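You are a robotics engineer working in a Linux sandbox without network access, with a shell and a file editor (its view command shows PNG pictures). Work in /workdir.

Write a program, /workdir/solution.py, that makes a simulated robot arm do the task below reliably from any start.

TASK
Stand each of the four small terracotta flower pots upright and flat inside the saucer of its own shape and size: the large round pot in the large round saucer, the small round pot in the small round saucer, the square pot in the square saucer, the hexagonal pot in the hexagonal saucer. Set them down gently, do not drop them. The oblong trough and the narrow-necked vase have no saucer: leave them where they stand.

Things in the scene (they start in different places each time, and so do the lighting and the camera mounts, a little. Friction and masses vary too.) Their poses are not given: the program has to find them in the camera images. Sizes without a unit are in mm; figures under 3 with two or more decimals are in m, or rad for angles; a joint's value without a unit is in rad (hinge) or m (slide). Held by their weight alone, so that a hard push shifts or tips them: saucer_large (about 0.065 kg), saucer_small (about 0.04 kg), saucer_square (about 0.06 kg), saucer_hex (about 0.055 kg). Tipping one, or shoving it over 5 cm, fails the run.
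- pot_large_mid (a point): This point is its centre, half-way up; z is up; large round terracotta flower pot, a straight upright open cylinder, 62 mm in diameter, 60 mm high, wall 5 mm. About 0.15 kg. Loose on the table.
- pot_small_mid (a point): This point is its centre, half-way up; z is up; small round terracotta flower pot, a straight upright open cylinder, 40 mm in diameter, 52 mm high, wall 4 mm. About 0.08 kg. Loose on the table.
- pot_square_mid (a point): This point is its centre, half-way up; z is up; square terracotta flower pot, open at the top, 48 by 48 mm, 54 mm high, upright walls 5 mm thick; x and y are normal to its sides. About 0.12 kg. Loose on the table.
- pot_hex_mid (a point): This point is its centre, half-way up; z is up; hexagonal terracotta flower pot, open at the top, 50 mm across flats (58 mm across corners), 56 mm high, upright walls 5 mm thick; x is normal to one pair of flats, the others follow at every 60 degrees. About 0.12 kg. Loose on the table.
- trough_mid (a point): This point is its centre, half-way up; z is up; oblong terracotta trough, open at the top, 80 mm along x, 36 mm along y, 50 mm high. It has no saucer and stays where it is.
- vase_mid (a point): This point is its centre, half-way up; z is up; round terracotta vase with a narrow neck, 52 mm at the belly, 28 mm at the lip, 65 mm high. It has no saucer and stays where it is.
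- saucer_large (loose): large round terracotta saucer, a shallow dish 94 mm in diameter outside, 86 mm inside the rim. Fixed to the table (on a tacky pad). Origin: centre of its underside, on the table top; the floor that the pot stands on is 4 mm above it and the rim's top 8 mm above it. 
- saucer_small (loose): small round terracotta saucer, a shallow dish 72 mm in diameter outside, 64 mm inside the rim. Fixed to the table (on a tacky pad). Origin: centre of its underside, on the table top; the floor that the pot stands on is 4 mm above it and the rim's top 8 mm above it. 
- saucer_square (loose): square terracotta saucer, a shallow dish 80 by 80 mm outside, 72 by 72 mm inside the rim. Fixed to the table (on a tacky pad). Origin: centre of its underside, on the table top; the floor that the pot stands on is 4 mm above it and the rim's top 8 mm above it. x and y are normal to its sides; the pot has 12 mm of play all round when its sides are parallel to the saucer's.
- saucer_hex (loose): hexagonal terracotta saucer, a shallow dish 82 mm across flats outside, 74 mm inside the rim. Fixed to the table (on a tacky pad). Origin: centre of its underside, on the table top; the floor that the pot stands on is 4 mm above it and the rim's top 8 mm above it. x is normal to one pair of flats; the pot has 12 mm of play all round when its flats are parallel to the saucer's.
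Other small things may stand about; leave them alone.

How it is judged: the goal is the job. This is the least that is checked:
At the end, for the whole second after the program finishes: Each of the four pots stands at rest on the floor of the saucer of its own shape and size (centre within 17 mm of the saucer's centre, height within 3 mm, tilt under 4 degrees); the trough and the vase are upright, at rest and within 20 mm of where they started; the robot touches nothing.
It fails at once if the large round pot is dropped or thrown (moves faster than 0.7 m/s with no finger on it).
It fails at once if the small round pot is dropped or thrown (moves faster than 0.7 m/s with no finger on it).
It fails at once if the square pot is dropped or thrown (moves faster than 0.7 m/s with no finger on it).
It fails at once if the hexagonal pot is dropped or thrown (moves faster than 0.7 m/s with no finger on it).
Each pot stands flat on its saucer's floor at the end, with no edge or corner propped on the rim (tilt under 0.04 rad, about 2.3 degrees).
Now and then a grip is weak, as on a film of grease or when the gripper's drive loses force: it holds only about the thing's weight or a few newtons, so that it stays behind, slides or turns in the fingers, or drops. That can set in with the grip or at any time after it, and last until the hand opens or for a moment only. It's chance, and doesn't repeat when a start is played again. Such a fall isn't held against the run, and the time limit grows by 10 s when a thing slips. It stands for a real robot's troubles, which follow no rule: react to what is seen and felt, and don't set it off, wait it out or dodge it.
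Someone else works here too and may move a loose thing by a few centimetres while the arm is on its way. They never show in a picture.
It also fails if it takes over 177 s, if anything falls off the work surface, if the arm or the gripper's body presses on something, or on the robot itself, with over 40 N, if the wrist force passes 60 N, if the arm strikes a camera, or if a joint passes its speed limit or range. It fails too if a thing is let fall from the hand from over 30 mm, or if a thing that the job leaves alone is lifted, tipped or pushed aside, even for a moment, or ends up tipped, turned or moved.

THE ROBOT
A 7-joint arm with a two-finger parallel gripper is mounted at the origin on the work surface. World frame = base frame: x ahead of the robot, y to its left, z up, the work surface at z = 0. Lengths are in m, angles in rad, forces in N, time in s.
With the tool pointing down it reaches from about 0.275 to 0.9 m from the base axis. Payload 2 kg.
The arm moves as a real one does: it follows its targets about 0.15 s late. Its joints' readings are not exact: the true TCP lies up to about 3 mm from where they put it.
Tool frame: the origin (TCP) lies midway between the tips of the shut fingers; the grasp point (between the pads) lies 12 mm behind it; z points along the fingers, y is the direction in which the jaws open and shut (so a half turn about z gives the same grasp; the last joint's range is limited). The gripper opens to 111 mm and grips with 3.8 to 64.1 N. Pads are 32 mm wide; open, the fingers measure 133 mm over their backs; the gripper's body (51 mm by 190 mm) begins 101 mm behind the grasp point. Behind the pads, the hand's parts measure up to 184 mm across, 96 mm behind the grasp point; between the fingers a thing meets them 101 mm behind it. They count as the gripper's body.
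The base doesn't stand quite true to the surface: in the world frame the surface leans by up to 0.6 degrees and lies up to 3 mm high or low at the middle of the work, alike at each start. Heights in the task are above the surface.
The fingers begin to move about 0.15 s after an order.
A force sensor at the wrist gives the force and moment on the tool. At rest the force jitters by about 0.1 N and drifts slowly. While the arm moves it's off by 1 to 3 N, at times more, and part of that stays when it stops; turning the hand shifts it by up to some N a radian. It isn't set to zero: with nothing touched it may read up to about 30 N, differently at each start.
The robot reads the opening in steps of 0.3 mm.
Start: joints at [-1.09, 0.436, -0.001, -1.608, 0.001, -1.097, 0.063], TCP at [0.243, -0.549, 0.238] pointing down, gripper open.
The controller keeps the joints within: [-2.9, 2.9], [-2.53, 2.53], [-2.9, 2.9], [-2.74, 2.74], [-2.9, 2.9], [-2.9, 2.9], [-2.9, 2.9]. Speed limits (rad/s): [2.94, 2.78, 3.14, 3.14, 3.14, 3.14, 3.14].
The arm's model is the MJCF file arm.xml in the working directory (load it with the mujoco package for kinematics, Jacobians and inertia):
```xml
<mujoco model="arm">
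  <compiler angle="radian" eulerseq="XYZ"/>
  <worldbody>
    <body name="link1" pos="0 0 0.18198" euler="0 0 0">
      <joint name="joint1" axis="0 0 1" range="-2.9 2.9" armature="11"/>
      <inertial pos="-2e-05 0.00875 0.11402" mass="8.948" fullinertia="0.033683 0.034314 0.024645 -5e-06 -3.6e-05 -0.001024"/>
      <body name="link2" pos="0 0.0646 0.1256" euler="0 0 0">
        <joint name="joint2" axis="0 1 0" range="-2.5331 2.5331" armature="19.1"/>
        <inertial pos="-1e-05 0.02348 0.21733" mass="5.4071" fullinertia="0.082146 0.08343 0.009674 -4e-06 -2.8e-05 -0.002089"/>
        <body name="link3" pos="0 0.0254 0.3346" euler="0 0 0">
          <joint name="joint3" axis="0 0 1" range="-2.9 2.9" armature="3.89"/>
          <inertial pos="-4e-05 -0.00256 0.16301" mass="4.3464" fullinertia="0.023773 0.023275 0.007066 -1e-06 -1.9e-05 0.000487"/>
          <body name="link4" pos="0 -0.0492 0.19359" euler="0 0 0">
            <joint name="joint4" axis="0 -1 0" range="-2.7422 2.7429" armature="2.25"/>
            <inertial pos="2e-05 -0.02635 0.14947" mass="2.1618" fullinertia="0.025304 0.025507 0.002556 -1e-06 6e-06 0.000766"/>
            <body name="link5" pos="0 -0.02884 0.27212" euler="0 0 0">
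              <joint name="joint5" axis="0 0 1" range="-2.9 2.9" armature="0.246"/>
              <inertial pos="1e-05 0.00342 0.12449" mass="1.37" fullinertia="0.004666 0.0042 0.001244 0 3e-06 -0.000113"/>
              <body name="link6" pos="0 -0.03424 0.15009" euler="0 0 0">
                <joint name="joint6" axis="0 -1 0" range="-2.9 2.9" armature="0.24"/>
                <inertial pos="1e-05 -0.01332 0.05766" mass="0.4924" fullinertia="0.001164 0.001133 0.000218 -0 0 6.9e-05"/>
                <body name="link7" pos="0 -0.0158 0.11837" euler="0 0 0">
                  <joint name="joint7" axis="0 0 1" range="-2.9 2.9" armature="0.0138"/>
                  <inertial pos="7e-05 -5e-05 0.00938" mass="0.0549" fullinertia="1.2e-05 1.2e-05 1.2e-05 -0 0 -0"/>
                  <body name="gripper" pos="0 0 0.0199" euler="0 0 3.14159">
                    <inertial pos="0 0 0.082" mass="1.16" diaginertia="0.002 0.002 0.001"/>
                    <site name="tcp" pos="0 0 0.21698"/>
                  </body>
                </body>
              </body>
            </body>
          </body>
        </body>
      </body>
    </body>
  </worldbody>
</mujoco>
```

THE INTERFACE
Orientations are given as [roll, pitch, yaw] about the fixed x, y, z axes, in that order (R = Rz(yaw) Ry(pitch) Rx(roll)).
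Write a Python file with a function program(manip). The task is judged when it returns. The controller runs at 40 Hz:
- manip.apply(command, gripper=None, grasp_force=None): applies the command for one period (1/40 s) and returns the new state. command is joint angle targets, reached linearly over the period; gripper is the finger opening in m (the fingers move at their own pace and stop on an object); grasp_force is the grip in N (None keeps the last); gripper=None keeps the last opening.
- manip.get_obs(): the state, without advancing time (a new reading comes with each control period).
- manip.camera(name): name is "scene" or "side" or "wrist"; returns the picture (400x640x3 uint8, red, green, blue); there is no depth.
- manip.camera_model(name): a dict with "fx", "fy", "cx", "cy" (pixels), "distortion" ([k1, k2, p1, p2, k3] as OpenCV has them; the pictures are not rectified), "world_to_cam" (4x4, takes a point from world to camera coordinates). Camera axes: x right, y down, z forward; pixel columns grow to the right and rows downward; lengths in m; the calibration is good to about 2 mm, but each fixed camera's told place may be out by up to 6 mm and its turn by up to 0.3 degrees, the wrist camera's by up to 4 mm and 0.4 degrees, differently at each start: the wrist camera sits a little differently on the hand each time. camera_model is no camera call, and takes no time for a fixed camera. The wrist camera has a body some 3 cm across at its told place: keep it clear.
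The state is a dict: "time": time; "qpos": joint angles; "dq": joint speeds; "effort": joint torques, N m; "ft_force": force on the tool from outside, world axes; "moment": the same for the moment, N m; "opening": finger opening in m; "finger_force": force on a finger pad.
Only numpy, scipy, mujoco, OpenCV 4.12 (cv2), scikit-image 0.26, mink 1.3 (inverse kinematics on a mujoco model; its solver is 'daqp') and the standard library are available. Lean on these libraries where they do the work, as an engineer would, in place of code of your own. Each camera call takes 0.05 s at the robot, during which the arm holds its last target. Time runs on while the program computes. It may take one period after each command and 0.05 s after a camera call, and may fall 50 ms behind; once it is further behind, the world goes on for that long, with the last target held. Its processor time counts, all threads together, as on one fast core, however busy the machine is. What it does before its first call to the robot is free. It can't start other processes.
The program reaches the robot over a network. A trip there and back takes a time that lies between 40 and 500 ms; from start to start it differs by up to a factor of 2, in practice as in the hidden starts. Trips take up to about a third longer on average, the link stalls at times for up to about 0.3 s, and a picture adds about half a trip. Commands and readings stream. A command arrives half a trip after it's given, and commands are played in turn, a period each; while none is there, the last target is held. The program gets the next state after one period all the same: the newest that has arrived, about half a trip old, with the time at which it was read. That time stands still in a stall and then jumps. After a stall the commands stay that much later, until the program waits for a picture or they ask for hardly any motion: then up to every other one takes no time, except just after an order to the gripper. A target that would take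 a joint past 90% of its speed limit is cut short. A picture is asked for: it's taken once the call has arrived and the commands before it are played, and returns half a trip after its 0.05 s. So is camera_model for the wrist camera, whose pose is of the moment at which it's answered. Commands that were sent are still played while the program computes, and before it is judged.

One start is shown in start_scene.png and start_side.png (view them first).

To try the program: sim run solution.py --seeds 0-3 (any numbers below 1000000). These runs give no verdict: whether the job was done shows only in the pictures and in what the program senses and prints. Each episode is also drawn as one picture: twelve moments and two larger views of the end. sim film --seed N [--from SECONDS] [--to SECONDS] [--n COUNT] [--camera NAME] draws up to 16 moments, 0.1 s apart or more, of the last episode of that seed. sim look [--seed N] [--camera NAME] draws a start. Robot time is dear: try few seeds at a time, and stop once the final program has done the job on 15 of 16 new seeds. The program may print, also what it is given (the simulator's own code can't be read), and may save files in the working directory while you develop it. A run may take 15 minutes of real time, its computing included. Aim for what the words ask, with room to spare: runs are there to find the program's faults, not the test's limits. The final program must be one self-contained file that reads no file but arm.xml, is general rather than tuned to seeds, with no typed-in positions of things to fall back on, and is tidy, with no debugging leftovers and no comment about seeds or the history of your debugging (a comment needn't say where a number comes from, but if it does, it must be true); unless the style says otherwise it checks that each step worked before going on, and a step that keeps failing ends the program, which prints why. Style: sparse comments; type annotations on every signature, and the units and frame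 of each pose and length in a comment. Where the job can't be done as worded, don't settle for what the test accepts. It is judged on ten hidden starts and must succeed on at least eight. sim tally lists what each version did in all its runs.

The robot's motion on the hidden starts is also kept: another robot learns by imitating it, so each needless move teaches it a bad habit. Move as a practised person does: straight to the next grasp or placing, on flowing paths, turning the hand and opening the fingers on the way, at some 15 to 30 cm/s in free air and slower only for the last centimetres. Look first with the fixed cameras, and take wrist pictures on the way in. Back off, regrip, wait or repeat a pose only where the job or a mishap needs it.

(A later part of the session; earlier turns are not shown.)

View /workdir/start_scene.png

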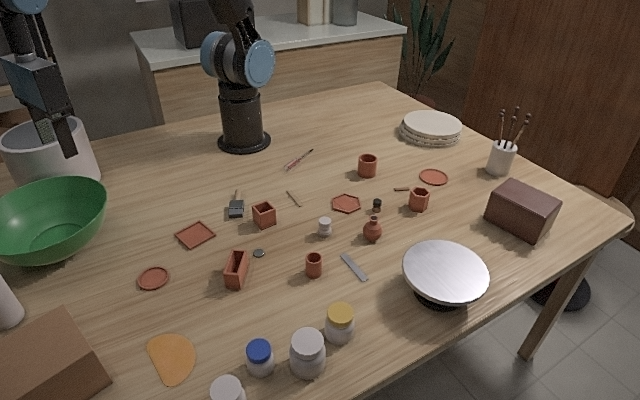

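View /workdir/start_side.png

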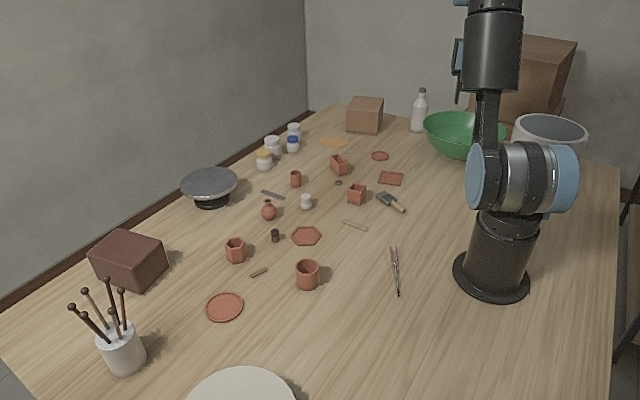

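```bash
cd /workdir; cat > solution.py <<'E'
"""Stand four flower pots in their saucers.

Lengths are in m, angles in rad, forces in N and times in s. Points and poses (4x4) are in the
world frame unless a comment says otherwise. A thing's pose is that of the centre of its underside,
the hand's pose is that of the TCP. Picture positions are (column, row) in undistorted pixels.
"""
from __future__ import annotations

import itertools
from collections import Counter
from typing import Any, Callable

import cv2
import mink
import mujoco
import numpy as np
from scipy import ndimage, optimize
from scipy.spatial import KDTree
from scipy.spatial.transform import Rotation, Slerp
from skimage.feature import peak_local_max

Array = np.ndarray
Leg = tuple[Array, float]  # end point (m, world) and speed (m/s) of a straight piece of path

PERIOD = 1 / 40  # s
UP = np.array([0.0, 0.0, 1.0])
POINT_DOWN = np.diag([1.0, -1.0, -1.0, 1.0])  # turns an upright pose into a hand's pose

FLOOR = 0.004  # m, a saucer's floor above its underside
GRASP_HEIGHT = 0.022  # m, fingertips above the pot's underside
CLEAR_HEIGHT = 0.092  # m, world z of the lowest point of hand or load in transit
JAW_ROOM = 0.034  # m, opening beyond the pot's width
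SEARCH_RADIUS = 0.075  # m, how far from its last known place a thing is sought

FAST, BRISK, CAREFUL, CREEP = 0.27, 0.2, 0.12, 0.01  # m/s
TURN_RATE = 1.2  # rad/s
BLEND = np.hanning(24) / np.hanning(24).sum()  # rounds a path's corners, start and stop
CARRY_GRIP, LANDING_GRIP = 18.0, 6.0  # N
TOUCH_FORCE, BUMP_FORCE = 3.0, 18.0  # N
GOOD_FIT, POOR_FIT = 0.3, 0.6  # bounds on View.misfit
MAX_TRIES = 5

CELL = 0.004  # m
TABLE = np.stack(np.meshgrid(np.arange(0.1, 0.95, CELL), np.arange(-0.75, 0.75, CELL), [0.0],
                             indexing="ij"), -1)[:, :, 0]  # m, world: grid on the work surface


class Mishap(Exception):
    """A step did not work."""


class Shape:
    def __init__(self, name: str, sides: int, width: float, height: float, wall: float,
                 corners: Array | None = None) -> None:
        self.name = name
        self.sides = sides  # order of the symmetry about z, 0 if round
        self.width, self.height, self.wall = width, height, wall  # m, width across flats
        # m, own frame: the points that span the convex hull
        self.corners = np.vstack([ring(sides, width, z) for z in (0, height)]) if corners is None else corners

    def yaws(self) -> Array:
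        """Evenly spaced yaws (rad) that cover all the ways it can stand."""
        return np.arange(48 // self.sides if self.sides else 1) * np.pi / 24


def ring(sides: int, width: float, z: float) -> Array:
    """Corners (m, own frame) of a circle or regular polygon, `width` across flats, at height z."""
    count = sides or 32
    angles = (np.arange(count) + 0.5) * 2 * np.pi / count
    radius = width / 2 / np.cos(np.pi / count)
    return np.column_stack([radius * np.cos(angles), radius * np.sin(angles), np.full(count, z)])


SAUCER_OF = {
    Shape("large pot", 0, 0.062, 0.060, 0.005): Shape("large saucer", 0, 0.094, 0.008, 0.004),
    Shape("small pot", 0, 0.040, 0.052, 0.004): Shape("small saucer", 0, 0.072, 0.008, 0.004),
    Shape("square pot", 4, 0.048, 0.054, 0.005): Shape("square saucer", 4, 0.080, 0.008, 0.004),
    Shape("hexagonal pot", 6, 0.050, 0.056, 0.005): Shape("hexagonal saucer", 6, 0.082, 0.008, 0.004),
}
TROUGH = Shape("trough", 2, 0.080, 0.050, 0.005,
               np.array(list(itertools.product((-0.04, 0.04), (-0.018, 0.018), (0, 0.05)))))
VASE = Shape("vase", 0, 0.052, 0.065, 0.004, np.vstack([
    ring(0, width, z) for width, z in ((0.034, 0), (0.047, 0.009), (0.052, 0.02), (0.047, 0.031), (0.028, 0.065))]))
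SHAPES = [*SAUCER_OF, *SAUCER_OF.values(), TROUGH, VASE]


def pose_at(point: Array, yaw: float = 0.0) -> Array:
    """Upright pose at `point` (m), in the frame of that point."""
    c, s = np.cos(yaw), np.sin(yaw)
    return np.array([[c, -s, 0, point[0]], [s, c, 0, point[1]], [0, 0, 1, point[2]], [0, 0, 0, 1]])


def yaw_of(pose: Array) -> float:
    return float(np.arctan2(pose[1, 0], pose[0, 0]))


def bearing(vector: Array) -> float:
    return float(np.arctan2(vector[1], vector[0]))


def wrap(angle: Array | float, sides: int = 1) -> Array | float:
    """The smallest turn (rad) with the same effect on a thing of that symmetry."""
    return (angle + np.pi / sides) % (2 * np.pi / sides) - np.pi / sides if sides else 0.0


def at_height(point: Array, z: float) -> Array:
    return np.array([point[0], point[1], z])


def gap(a: Array, b: Array) -> float:
    """Level distance (m) between two poses."""
    return float(np.linalg.norm(a[:2, 3] - b[:2, 3]))


def transform(pose: Array, points: Array) -> Array:
    return points @ pose[:3, :3].T + pose[:3, 3]


def displaced(pose: Array, motion: Array, pivot: Array) -> Array:
    """`pose` shifted by motion[:3] (m) and turned by motion[3:] (rad) about `pivot` (m), all world."""
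    step = np.eye(4)
    step[:3, :3] = cv2.Rodrigues(motion[3:])[0]
    step[:3, 3] = pivot + motion[:3] - step[:3, :3] @ pivot
    return step @ pose


def play(pot: Shape, pot_pose: Array, saucer_pose: Array) -> float:
    """Least room (m) between the pot's foot and its saucer's rim, negative if it is not inside."""
    saucer = SAUCER_OF[pot]
    rim = ring(saucer.sides, saucer.width - 2 * saucer.wall, 0)[:, :2].astype(np.float32)
    foot = transform(np.linalg.inv(saucer_pose) @ pot_pose, ring(pot.sides, pot.width, 0))  # saucer frame
    return min(cv2.pointPolygonTest(rim, (x, y), True) for x, y, _ in foot)


def sample(image: Array, pixels: Array) -> Array:
    grid = pixels.reshape(-1, pixels.shape[-2], 2).astype(np.float32)
    values = cv2.remap(image, grid, None, cv2.INTER_LINEAR, borderMode=cv2.BORDER_REPLICATE)
    return values.reshape(pixels.shape[:-1] + image.shape[2:])


class View:
    """One picture, prepared for fitting terracotta shapes to it."""

    def __init__(self, picture: Array, model: dict[str, Any]) -> None:
        self.matrix = np.array([[model["fx"], 0, model["cx"]], [0, model["fy"], model["cy"]], [0, 0, 1]])
        self.world_to_cam = np.asarray(model["world_to_cam"])
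        self.rgb = cv2.undistort(picture, self.matrix, np.asarray(model["distortion"])).astype(np.float32)
        self.brightness = cv2.GaussianBlur(np.log(cv2.cvtColor(self.rgb, cv2.COLOR_RGB2GRAY) + 20), (0, 0), 0.8)
        self.hidden = np.zeros(picture.shape[:2], np.uint8)

        # Redness is near zero for wood, greys and shadows alike.
        red, green, blue = cv2.split(self.rgb)
        warm, yellow = (red - green)[::4, ::4], (green - blue)[::4, ::4]
        wood = (warm > 0) & (yellow > 8) & (warm < 1.6 * yellow)
        ratio = np.median(warm[wood] / yellow[wood]) if wood.any() else 1.0
        redness = cv2.GaussianBlur((red - green - ratio * np.abs(green - blue)) / (red + 15), (0, 0), 0.6)
        level = 0.55 * np.clip(cv2.dilate(cv2.blur(redness, (3, 3)), np.ones((7, 7))), 0.13, 0.34)
        mask = (cv2.resize(redness - level, None, fx=2, fy=2) > 0).astype(np.uint8)
        fine = cv2.distanceTransform(1 - mask, cv2.DIST_L2, 3) - cv2.distanceTransform(mask, cv2.DIST_L2, 3)
        # Pixels to the terracotta's edge, negative inside; the field adds its gradient.
        self.distance = cv2.resize(fine + mask - 0.5, None, fx=0.5, fy=0.5, interpolation=cv2.INTER_AREA) / 2
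        self.field = cv2.merge([self.distance, *(cv2.Sobel(self.distance, -1, x, 1 - x) / 8 for x in (1, 0))])

    def project(self, points: Array) -> Array:
        rays = transform(self.matrix @ self.world_to_cam[:3], points)
        return rays[..., :2] / np.maximum(rays[..., 2:], 1e-3)

    def slide(self, point: Array, shift: Array) -> Array:
        """The level move (m, world) that shifts the image of `point` by `shift` pixels."""
        cam = np.linalg.inv(self.world_to_cam)
        ray = cam[:3, :3] @ np.linalg.solve(self.matrix, [*(self.project(point) + shift), 1])
        return cam[:3, 3] + ray * (point[2] - cam[2, 3]) / ray[2] - point

    def hide(self, corners: Array) -> None:
        """Note that the convex body with these corners (m, world) blocks the view."""
        cv2.fillConvexPoly(self.hidden, cv2.convexHull(self.project(corners).round().astype(np.int32)), 1)

    def outline(self, corners: Array, count: int = 64) -> tuple[Array, Array]:
        """Points (m, world) along a convex body's silhouette, and its outward normals in the picture."""
        pixels = self.project(corners)
        loop = cv2.convexHull(pixels.astype(np.float32), returnPoints=False)[:, 0]
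        loop = np.append(loop, loop[0])
        edges = np.diff(pixels[loop], axis=0)
        lengths = np.hypot(*edges.T) + 1e-9
        ends = np.cumsum(lengths)
        along = (np.arange(count) + 0.5) * ends[-1] / count
        edge = np.searchsorted(ends, along)
        rest = ((ends[edge] - along) / lengths[edge])[:, None]
        points = rest * corners[loop[edge]] + (1 - rest) * corners[loop[edge + 1]]
        return points, edges[edge, ::-1] * [1, -1] / lengths[edge, None]

    def align(self, shape: Shape, poses: list[Array]) -> tuple[Array, Array]:
        """Pull each pose's silhouette onto the nearest terracotta: misfits (0 to 1) and shifts (pixels)."""
        points, normals = map(np.array, zip(*(self.outline(transform(pose, shape.corners)) for pose in poses)))
        pixels = self.project(points)
        shifts = np.zeros((len(poses), 2))
        for scale in (8, 5, 3, 2, 1.5, 1, 1):
            field = sample(self.field, pixels + shifts[:, None])
            facing = (field[..., 1:] * normals).sum(-1) > 0.3
            weights = facing / (1 + (field[..., 0] / scale) ** 2)
            weighted = (normals * weights[..., None]).transpose(0, 2, 1)
            shifts -= np.linalg.solve(weighted @ normals + 0.1 * np.eye(2), weighted @ field[..., :1])[..., 0]
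        return 1 - weights.mean(1), shifts

    def misfit(self, shape: Shape, pose: Array, offsets: Array, scale: float = 1.5) -> Array:
        """Misfit (0 to 1) of the pose under each offset (m, world), tolerant to `scale` pixels."""
        points, normals = self.outline(transform(pose, shape.corners))
        pixels = self.project(points + offsets[:, None])
        distance = sample(self.distance, pixels)
        # An edge within terracotta may be an overlap, so it counts for less than one out on the wood.
        cost = np.where(distance > 0, 1, 0.65) * distance ** 2 / (distance ** 2 + scale ** 2)
        cost = np.where(sample(self.hidden, pixels), 0.25, cost).mean(1)
        if shape not in SAUCER_OF:
            return cost
        # The rim shows a pot even against a saucer.
        inner, outer = (self.contrast(transform(pose, ring(shape.sides, width, shape.height)), offsets, scale)
                        for width in (shape.width - 2 * shape.wall, shape.width))
        rim = 0.7 / (1 + np.maximum(inner, 0) / 0.08) + 0.3 / (1 + np.abs(outer) / 0.08)
        return (cost + rim.mean(1)) / 2

    def contrast(self, corners: Array, offsets: Array, scale: float) -> Array:
        """Outward rise in log brightness along a polygon (m, world) under each offset (m, world)."""
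        points, normals = self.outline(corners)
        pixels, step = self.project(points + offsets[:, None]), 0.7 * scale * normals
        return sample(self.brightness, pixels + step) - sample(self.brightness, pixels - step)

    def refine(self, shape: Shape, pose: Array, motions: Array) -> tuple[float, Array]:
        """Least misfit near `pose`, and its pose. Each row of `motions` is a step as for `displaced`."""
        pivot = transform(pose, shape.height * UP)

        def cost(amounts: Array) -> float:
            return float(self.misfit(shape, displaced(pose, amounts @ motions, pivot), np.zeros((1, 3)))[0])

        simplex = np.eye(len(motions) + 1, len(motions), -1)
        best = optimize.minimize(cost, simplex[0], method="Nelder-Mead",
                                 options={"initial_simplex": simplex, "xatol": 0.15, "fatol": 0.01, "maxfev": 150})
        return float(best.fun), displaced(pose, best.x @ motions, pivot)

    def locate(self, shape: Shape, near: Array, radius: float) -> tuple[float, Array]:
        """Least misfit of the upright shape within `radius` (m) of the pose `near`, and its pose."""
        steps = np.arange(-radius, radius, 0.003)
        offsets = np.stack(np.meshgrid(steps, steps, [0.0]), -1).reshape(-1, 3)
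        offsets = offsets[np.linalg.norm(offsets, axis=1) <= radius]
        core = self.project(transform(near, ring(8, 0.75 * shape.width, shape.height)) + offsets[:, None])
        red, hidden = sample(self.distance, core) < 1, sample(self.hidden, core) > 0
        offsets = offsets[((red | hidden).sum(1) >= 7) & (red & ~hidden).any(1)]
        if not len(offsets):
            offsets = np.zeros((1, 3))
        yaws = shape.yaws()[::2]
        costs = np.array([self.misfit(shape, pose_at(near[:3, 3], yaw), offsets, 3.0) for yaw in yaws])
        yaw, offset = np.unravel_index(costs.argmin(), costs.shape)
        motions = np.diag([0.002, 0.002, 0, 0, 0, 0.08])[[0, 1, 5] if shape.sides else [0, 1]]
        return self.refine(shape, pose_at(near[:3, 3] + offsets[offset], yaws[yaw]), motions)

    def not_wood(self) -> Array:
        rgb = cv2.blur(self.rgb, (3, 3)) + 8
        tint = np.log(rgb[..., :2] / rgb[..., 1:])
        table = self.project(TABLE[::6, ::6].reshape(-1, 3))
        wood_tint, wood_green = np.median(sample(tint, table), 0), np.median(sample(rgb, table)[:, 1])
        odd = np.linalg.norm(tint - wood_tint, axis=-1) > 0.4 * np.linalg.norm(wood_tint)
        return (odd | (rgb[..., 1] < 0.55 * wood_green)).astype(np.uint8)


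def find_sites(views: list[View]) -> list[Array]:
    """Points (m, world) within reach where every view shows terracotta."""
    reach = np.linalg.norm(TABLE, axis=-1)
    red = np.all([sample(view.distance, view.project(TABLE + 0.006 * UP)) < 0.8 for view in views], 0)
    room = ndimage.distance_transform_edt(red & (reach > 0.25) & (reach < 0.92)) * CELL
    peaks = peak_local_max(ndimage.gaussian_filter(room, 1.5), min_distance=10, threshold_abs=0.005, num_peaks=20)
    return [TABLE[i, j] for i, j in peaks]


def fit_site(views: list[View], shape: Shape, site: Array) -> tuple[float, Array]:
    """Misfit and pose of the shape at `site` (m, world); the views may disagree by their mounting errors."""
    yaws = shape.yaws()
    misfits, shifts = zip(*(view.align(shape, [pose_at(site, yaw) for yaw in yaws]) for view in views))
    misfit = np.mean(misfits, 0)
    best = misfit.argmin()
    moves = np.array([view.slide(site + shape.height / 2 * UP, shift[best]) for view, shift in zip(views, shifts)])
    stray = max(0.0, np.linalg.norm(moves, axis=1).max() - 0.025)
    return misfit[best] + 10 * stray, pose_at(site + moves.mean(0), yaws[best])


def survey(views: list[View]) -> dict[Shape, Array]:
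    """The pose of each terracotta thing."""
    sites = find_sites(views)
    if len(sites) < len(SHAPES):
        raise Mishap(f"only {len(sites)} of the {len(SHAPES)} terracotta things are in sight")
    fits = [[fit_site(views, shape, site) for site in sites] for shape in SHAPES]
    rows, columns = optimize.linear_sum_assignment([[misfit for misfit, _ in row] for row in fits])
    return {SHAPES[i]: fits[i][j][1] for i, j in zip(rows, columns)}


def find_clutter(views: list[View], things: dict[Shape, Array]) -> Array:
    """Points (m, world) of the surface on which something other than the terracotta stands."""
    points = TABLE[np.all([sample(view.not_wood(), view.project(TABLE + 0.03 * UP)) for view in views], 0)]
    return points[KDTree([pose[:3, 3] for pose in things.values()]).query(points)[0] > 0.065]


class Arm:
    def __init__(self, manip: Any) -> None:
        model = mujoco.MjModel.from_xml_path("arm.xml")
        self.commanded, self.measured = mink.Configuration(model), mink.Configuration(model)
        self.reach = mink.FrameTask("tcp", "site", position_cost=1.0, orientation_cost=0.5)
        self.elbow_up = mink.PostureTask(model, [0, 0, 0.02, 0, 0, 0, 0])
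        self.elbow_up.set_target(np.zeros(model.nq))
        self.limits = [mink.ConfigurationLimit(model, min_distance_from_limits=0.05)]
        self.manip = manip
        self.state = manip.get_obs()
        self.commanded.update(self.state["qpos"])
        self.target = self.pose()
        self.order: dict[str, float] = {}
        self.lens = manip.camera_model("wrist")
        self.tool_to_cam = self.lens["world_to_cam"] @ self.target

    def pose(self) -> Array:
        self.measured.update(self.state["qpos"])
        return self.measured.get_transform_frame_to_world("tcp", "site").as_matrix()

    def set_jaws(self, opening: float, force: float = CARRY_GRIP) -> None:
        """Order an opening (m); it goes out with the next step."""
        self.order = {"gripper": opening, "grasp_force": force}

    def step(self, pose: Array) -> None:
        self.target = pose
        self.reach.set_target(mink.SE3.from_matrix(pose))
        for _ in range(2):
            rate = mink.solve_ik(self.commanded, [self.reach, self.elbow_up], PERIOD, "daqp", 1e-6, limits=self.limits)
            self.commanded.integrate_inplace(rate, PERIOD)
        self.state = self.manip.apply(self.commanded.q, **self.order)
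        self.order = {}

    def wait_for(self, done: Callable[[], bool], timeout: float = 1.5) -> bool:
        deadline = self.state["time"] + timeout
        while self.state["time"] < deadline:
            self.step(self.target)
            if done():
                return True
        return False

    def plan(self, legs: list[Leg], attitude: Array, turning: tuple[int, int]) -> Array:
        """One pose a period along the blended legs; legs[turning[0]:turning[1]] turn the hand to `attitude`."""
        points = np.array([self.target[:3, 3], *(point for point, _ in legs)])
        spans = np.linalg.norm(np.diff(points, axis=0), axis=1) / [speed for _, speed in legs] + 1e-3
        ends = Rotation.from_matrix([self.target[:3, :3], attitude[:3, :3]])
        turn_spans = spans[slice(*turning)]
        turn_spans *= max(1, (ends[0].inv() * ends[1]).magnitude() / TURN_RATE / turn_spans.sum())
        times = np.append(0, np.cumsum(spans))
        turned = np.interp(times, times[list(turning)], [0, 1])
        ticks = np.arange(4 - len(BLEND), times[-1] / PERIOD + len(BLEND) - 2) * PERIOD
        path = np.column_stack([np.convolve(np.interp(ticks, times, x), BLEND, "valid") for x in (*points.T, turned)])
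        poses = np.tile(np.eye(4), (len(path), 1, 1))
        poses[:, :3, 3] = path[:, :3]
        poses[:, :3, :3] = Slerp([0, 1], ends)(path[:, 3].clip(0, 1)).as_matrix()
        return poses

    def move(self, legs: list[Leg], attitude: Array, turning: tuple[int, int] = (0, 1),
             stop: Callable[[], bool] | None = None) -> bool:
        """Follow the legs, braking along them once `stop` is true; tells whether it got to the end."""
        poses = self.plan(legs, attitude, turning)
        calm = np.array(self.state["ft_force"])
        for index, pose in enumerate(poses):
            self.step(pose)
            if np.linalg.norm(self.state["ft_force"] - calm) > BUMP_FORCE and index > len(BLEND):
                self.step(pose_at(0.005 * UP) @ self.pose())
                raise Mishap("the hand bumped into something")
            calm += (0.05 if index > len(BLEND) else 1) * (self.state["ft_force"] - calm)
            if stop and stop():
                return False
        return True

    def brake(self, velocity: Array) -> None:
        """Come to rest from `velocity` (m/s, world)."""
        for share in np.linspace(0.9, 0.1, 9):
            self.step(pose_at(share * velocity * PERIOD) @ self.target)

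    def look(self) -> View:
        picture = self.manip.camera("wrist")
        self.state = self.manip.get_obs()
        hand = self.pose()
        view = View(picture, {**self.lens, "world_to_cam": self.tool_to_cam @ np.linalg.inv(hand)})
        finger = self.state["opening"] / 2 + np.array([-0.003, 0.016])
        # m, tool frame: x, y and z extents of the fingers and the gripper's body
        for box in (((-0.019, 0.019), finger, (-0.11, 0.003)), ((-0.019, 0.019), -finger, (-0.11, 0.003)),
                    ((-0.026, 0.02), (-0.1, 0.1), (-0.17, -0.11))):
            view.hide(transform(hand, np.array(list(itertools.product(*box)))))
        return view
E
cat > dev/c.py <<'E'
import pickle,glob,time,sys
sys.path.insert(0,'.')
from solution import *
cv2.setNumThreads(1)
np.set_printoptions(precision=2,suppress=True,linewidth=200)
ims=[]
for f in sorted(glob.glob('dev/data/p*.pkl')):
    d=pickle.load(open(f,'rb'));t=time.process_time()
    V=[View(*d[c]) for c in ('scene','side')]
    W=survey(V);cl=find_clutter(V,W);t=time.process_time()-t
    S=find_sites(V);C=np.array([[fit_site(V,s,p)[0] for p in S] for s in SHAPES]);r,c=optimize.linear_sum_assignment(C);mg=[]
    for i,j in zip(r,c):
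        C2=C.copy();C2[i,j]=9;a,b=optimize.linear_sum_assignment(C2);mg.append(C2[a,b].sum()-C[r,c].sum())
    print(len(S),round(t,2),C[r,c],np.array(mg))
    im=sample(V[0].rgb,V[0].project(TABLE)).astype('u1');ij=((cl-TABLE[0,0])/CELL).round().astype(int);im[ij[:,0],ij[:,1],2]=255;ims.append(im)
cv2.imwrite('dev/o.png',np.vstack([np.hstack(ims[i:i+3]) for i in range(0,12,3)])[...,::-1])
E
OMP_NUM_THREADS=1 python dev/c.py
cat > dev/e.py <<'E'
import pickle,glob,time,sys
sys.path.insert(0,'.')
from solution import *
cv2.setNumThreads(1)
np.set_printoptions(precision=1,suppress=True,linewidth=200)
ims=[]
for k in (38514,32571):
    L=pickle.load(open(f'dev/data/r{k}.pkl','rb'))
    class M:
        o=L['models']['wrist'][1]
        def get_obs(s): return s.o
        def camera_model(s,n): return L['models'][n][0]
        def camera(s,n): return s.im
    m=M();A=Arm(m)
    for i,(n,im,o) in enumerate([p for p in L['pics'] if p[0]=='wrist']):
        m.im,m.o=im,o;t=time.process_time();v=A.look();H=A.pose();pot=list(SAUCER_OF)[i//5];sau=SAUCER_OF[pot];j=i%5
        z=[0,H[2,3]-.022,H[2,3]-.022,.004,.004][j];R=[]
        c,P=v.locate(pot,pose_at(at_height(H[:3,3],z)+[.02,.01,0]),.075);R.append((pot,c,P))
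        s=''
        if j==0: s=np.array([v.locate(p,P,.03)[0]*100 for p in SAUCER_OF])
        else:
            v.hide(transform(P,pot.corners));c,S=v.locate(sau,pose_at(at_height(H[:3,3]+H[:3,0]*.03,0)),.075);R.append((sau,c,S));s=round(play(pot,P,S)*1000,1)
        t=time.process_time()-t
        if j==1: s=np.array([v.locate(p,S,.03)[0]*100 for p in SAUCER_OF.values()])
        print(pot.name,j,f'{t:.2f}',*[f'| {c:.2f} {p[:2,3]*1000} {np.degrees(wrap(yaw_of(p),sh.sides)):.1f}' for sh,c,p in R],(np.linalg.inv(H)@P)[:2,3]*1000,s)
        I=cv2.resize(v.rgb.astype('u1'),None,fx=2,fy=2)
        for sh,c,p in R:
            for x in v.project(v.outline(transform(p,sh.corners))[0]): cv2.circle(I,tuple((x*2+.5).round().astype(int)),1,(0,255,255),-1)
        ims.append(cv2.resize(I[160:660,450:830],None,fx=.6,fy=.6,interpolation=cv2.INTER_AREA))
cv2.imwrite('dev/o2.png',np.vstack([np.hstack(ims[i:i+10]) for i in range(0,40,10)])[...,::-1])
E
OMP_NUM_THREADS=1 python dev/e.py
```

View /workdir/dev/o.png

View /workdir/dev/o2.png

```text
11 0.3 [0.3  0.26 0.28 0.32 0.27 0.19 0.11 0.06 0.26 0.34] [0.4  0.27 0.11 0.11 0.47 0.6  0.52 0.47 0.53 0.27]
11 0.27 [0.33 0.31 0.24 0.29 0.27 0.27 0.1  0.14 0.21 0.44] [0.26 0.2  0.11 0.11 0.37 0.45 0.48 0.37 0.46 0.2 ]
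12 0.27 [0.29 0.29 0.23 0.21 0.07 0.1  0.09 0.08 0.22 0.36] [0.33 0.3  0.16 0.16 0.69 0.59 0.57 0.57 0.5  0.3 ]
12 0.3 [0.53 0.38 0.28 0.23 0.17 0.25 0.18 0.13 0.29 0.33] [0.05 0.02 0.06 0.05 0.52 0.46 0.46 0.46 0.32 0.05]
10 0.23 [0.37 0.24 0.27 0.19 0.12 0.17 0.13 0.08 0.2  0.41] [0.28 0.21 0.12 0.12 0.6  0.67 0.55 0.55 0.6  0.21]
11 0.27 [0.38 0.44 0.29 0.24 0.2  0.22 0.12 0.09 0.5  0.37] [0.15 0.15 0.11 0.11 0.51 0.48 0.59 0.51 0.23 0.15]
12 0.32 [0.63 0.33 0.34 0.25 0.14 0.2  0.13 0.12 0.43 0.3 ] [0.05 0.05 0.14 0.05 0.57 0.52 0.53 0.53 0.32 0.05]
12 0.33 [0.36 0.46 0.29 0.31 0.21 0.28 0.15 0.21 0.29 0.33] [0.06 0.06 0.17 0.06 0.48 0.4  0.46 0.46 0.44 0.06]
11 0.27 [0.39 0.45 0.25 0.3  0.29 0.25 0.24 0.22 0.34 0.35] [0.21 0.14 0.17 0.17 0.28 0.44 0.25 0.28 0.25 0.18]
11 0.24 [0.65 0.42 0.33 0.2  0.3  0.28 0.12 0.22 0.32 0.28] [0.05 0.02 0.05 0.05 0.34 0.33 0.44 0.34 0.3  0.02]
11 0.25 [0.35 0.34 0.36 0.34 0.12 0.16 0.08 0.07 0.32 0.32] [0.19 0.23 0.04 0.04 0.57 0.49 0.6  0.57 0.31 0.24]
14 0.29 [0.39 0.33 0.31 0.31 0.24 0.19 0.11 0.13 0.32 0.37] [0.12 0.13 0.15 0.12 0.45 0.35 0.51 0.47 0.32 0.12]
large pot 0 0.11 | 0.29 [499.  -99.3] 0.0 [6.3 8.6] [29.4 52.  53.8 48.8]
large pot 1 0.05 | 0.30 [ 355.5 -244.5] 0.0 | 0.06 [ 402.6 -277.9] 0.0 [-1.   1.7] [ 5.8 48.2 49.7 47.5]
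large pot 2 0.04 | 0.36 [ 400.8 -279.4] 0.0 | 0.15 [ 402.6 -277. ] 0.0 [-0.8  2.2] 9.1
large pot 3 0.04 | 0.33 [ 400.3 -278.5] 0.0 | 0.13 [ 401.9 -277.2] 0.0 [-1.4  1.8] 10.0
large pot 4 0.03 | 0.34 [ 400.2 -277.5] 0.0 | 0.12 [ 401.2 -276. ] 0.0 [-1.9  1. ] 10.3
small pot 0 0.06 | 0.27 [686.9 -76.8] 0.0 [7.3 9.4] [75.  27.3 80.5 81.3]
small pot 1 0.03 | 0.38 [443.4  92.6] 0.0 | 0.17 [494.1  95.1] 0.0 [0.3 2.7] [80.7 16.9 25.  74.6]
small pot 2 0.03 | 0.39 [495.3  94.4] 0.0 | 0.15 [495.2  94.9] 0.0 [0.7 0.9] 11.5
small pot 3 0.03 | 0.32 [494.  93.] 0.0 | 0.16 [494.9  94.9] 0.0 [-0.5  1.9] 10.0
small pot 4 0.03 | 0.34 [493.1  93.6] 0.0 | 0.21 [493.6  95. ] 0.0 [-1.1  1.1] 10.5
square pot 0 0.09 | 0.18 [679.5  79.7] -44.9 [-2.7 12. ] [64.  48.8 18.4 49. ]
square pot 1 0.07 | 0.26 [ 448.  -429.8] -14.4 | 0.14 [ 502.2 -447.9] -18.2 [0.1 1.7] [58.5 49.8 13.8 38. ]
square pot 2 0.06 | 0.33 [ 501.7 -450.1] -14.2 | 0.17 [ 501.8 -447.6] -18.3 [0.2 1.8] 8.0
square pot 3 0.06 | 0.39 [ 500.5 -449.5] -13.9 | 0.16 [ 501.1 -447.6] -18.0 [-0.8  1.6] 8.3
square pot 4 0.06 | 0.35 [ 500.2 -448.4] -13.9 | 0.10 [ 500.5 -446.5] -17.5 [-1.2  0.6] 8.7
hexagonal pot 0 0.08 | 0.23 [624.  294.7] -19.7 [-0.5 13.5] [68.8 47.4 54.1 23.5]
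hexagonal pot 1 0.06 | 0.27 [ 581.3 -288.3] -4.6 | 0.08 [ 636.2 -304.3] -8.7 [-1.   2.4] [59.7 49.1 53.6  7.8]
hexagonal pot 2 0.06 | 0.31 [ 635.3 -306.4] -5.5 | 0.15 [ 636.7 -301.5] -8.9 [-0.6  2.2] 6.5
hexagonal pot 3 0.06 | 0.31 [ 633.8 -305.9] -4.7 | 0.12 [ 636.1 -301.4] -9.3 [-1.9  2.1] 6.0
hexagonal pot 4 0.05 | 0.34 [ 633.2 -304.9] -5.6 | 0.08 [ 635.2 -300.6] -9.2 [-2.3  1.1] 6.5
large pot 0 0.08 | 0.25 [514.3 116.5] 0.0 [-3.  -0.8] [25.  53.  53.8 46.8]
large pot 1 0.04 | 0.39 [614.2 -89.6] 0.0 | 0.08 [661.6 -98.6] 0.0 [-0.7 -1.2] [ 8.  44.7 47.  45.6]
large pot 2 0.04 | 0.38 [661.2 -97. ] 0.0 | 0.15 [661.5 -97.3] 0.0 [-0.8 -1.5] 11.6
large pot 3 0.04 | 0.38 [660.4 -96.8] 0.0 | 0.11 [661.  -97.5] 0.0 [-1.4 -1.5] 11.1
large pot 4 0.03 | 0.38 [659.6 -96.7] 0.0 | 0.12 [659.9 -97.1] 0.0 [-1.9 -1.6] 11.5
small pot 0 0.08 | 0.24 [ 540.8 -436.4] 0.0 [-2.7  0.3] [78.6 24.1 72.3 70.3]
small pot 1 0.03 | 0.36 [470.6 390.1] 0.0 | 0.05 [508.  422.7] 0.0 [-1.4 -1.3] [80.1  5.5 25.  68.4]
small pot 2 0.03 | 0.38 [506.3 424.1] 0.0 | 0.15 [508.2 422. ] 0.0 [-0.8 -2.1] 9.2
small pot 3 0.03 | 0.36 [507.7 423.9] 0.0 | 0.12 [507.9 422.1] 0.0 [ 0.4 -1.4] 10.2
small pot 4 0.03 | 0.39 [506.9 423.1] 0.0 | 0.11 [506.7 421.8] 0.0 [-0.6 -1.2] 10.7
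square pot 0 0.07 | 0.22 [412.3 309.8] 2.1 [-4.5  0.7] [71.  51.6 22.5 54.7]
square pot 1 0.08 | 0.31 [583.  224.5] 38.5 | 0.17 [621.1 252. ] 36.6 [ 1.1 -1.8] [47.3 43.2 16.1 30.2]
square pot 2 0.08 | 0.43 [625.5 248.3] 40.0 | 0.25 [588.2 222.4] 30.0 [0.9 5.5] -37.0
square pot 3 0.07 | 0.43 [621.3 253.6] 38.3 | 0.28 [607.2 208.9] 32.3 [ 1.2 -1.4] -29.6
square pot 4 0.05 | 0.45 [620.1 253.2] 38.8 | 0.10 [619.7 251.9] 36.7 [ 0.1 -1.6] 9.9
hexagonal pot 0 0.07 | 0.27 [671.4 118.1] -3.3 [-3.1 -0.1] [70.7 46.8 57.3 27.1]
hexagonal pot 1 0.06 | 0.31 [ 569.2 -241.6] -18.2 | 0.18 [ 611.1 -261. ] -26.7 [ 1.3 -1.7] [53.3 41.2 46.4 18.7]
hexagonal pot 2 0.06 | 0.35 [ 612.4 -260.2] -25.7 | 0.16 [ 611.5 -260.5] -26.5 [ 1.3 -1.7] 10.9
hexagonal pot 3 0.05 | 0.38 [ 611.4 -259.2] -26.1 | 0.14 [ 611.1 -260.4] -26.5 [ 0.3 -2.1] 10.8
hexagonal pot 4 0.04 | 0.40 [ 611.  -258.8] -25.6 | 0.11 [ 610.3 -259.9] -26.9 [-0.1 -2.3] 10.5
```

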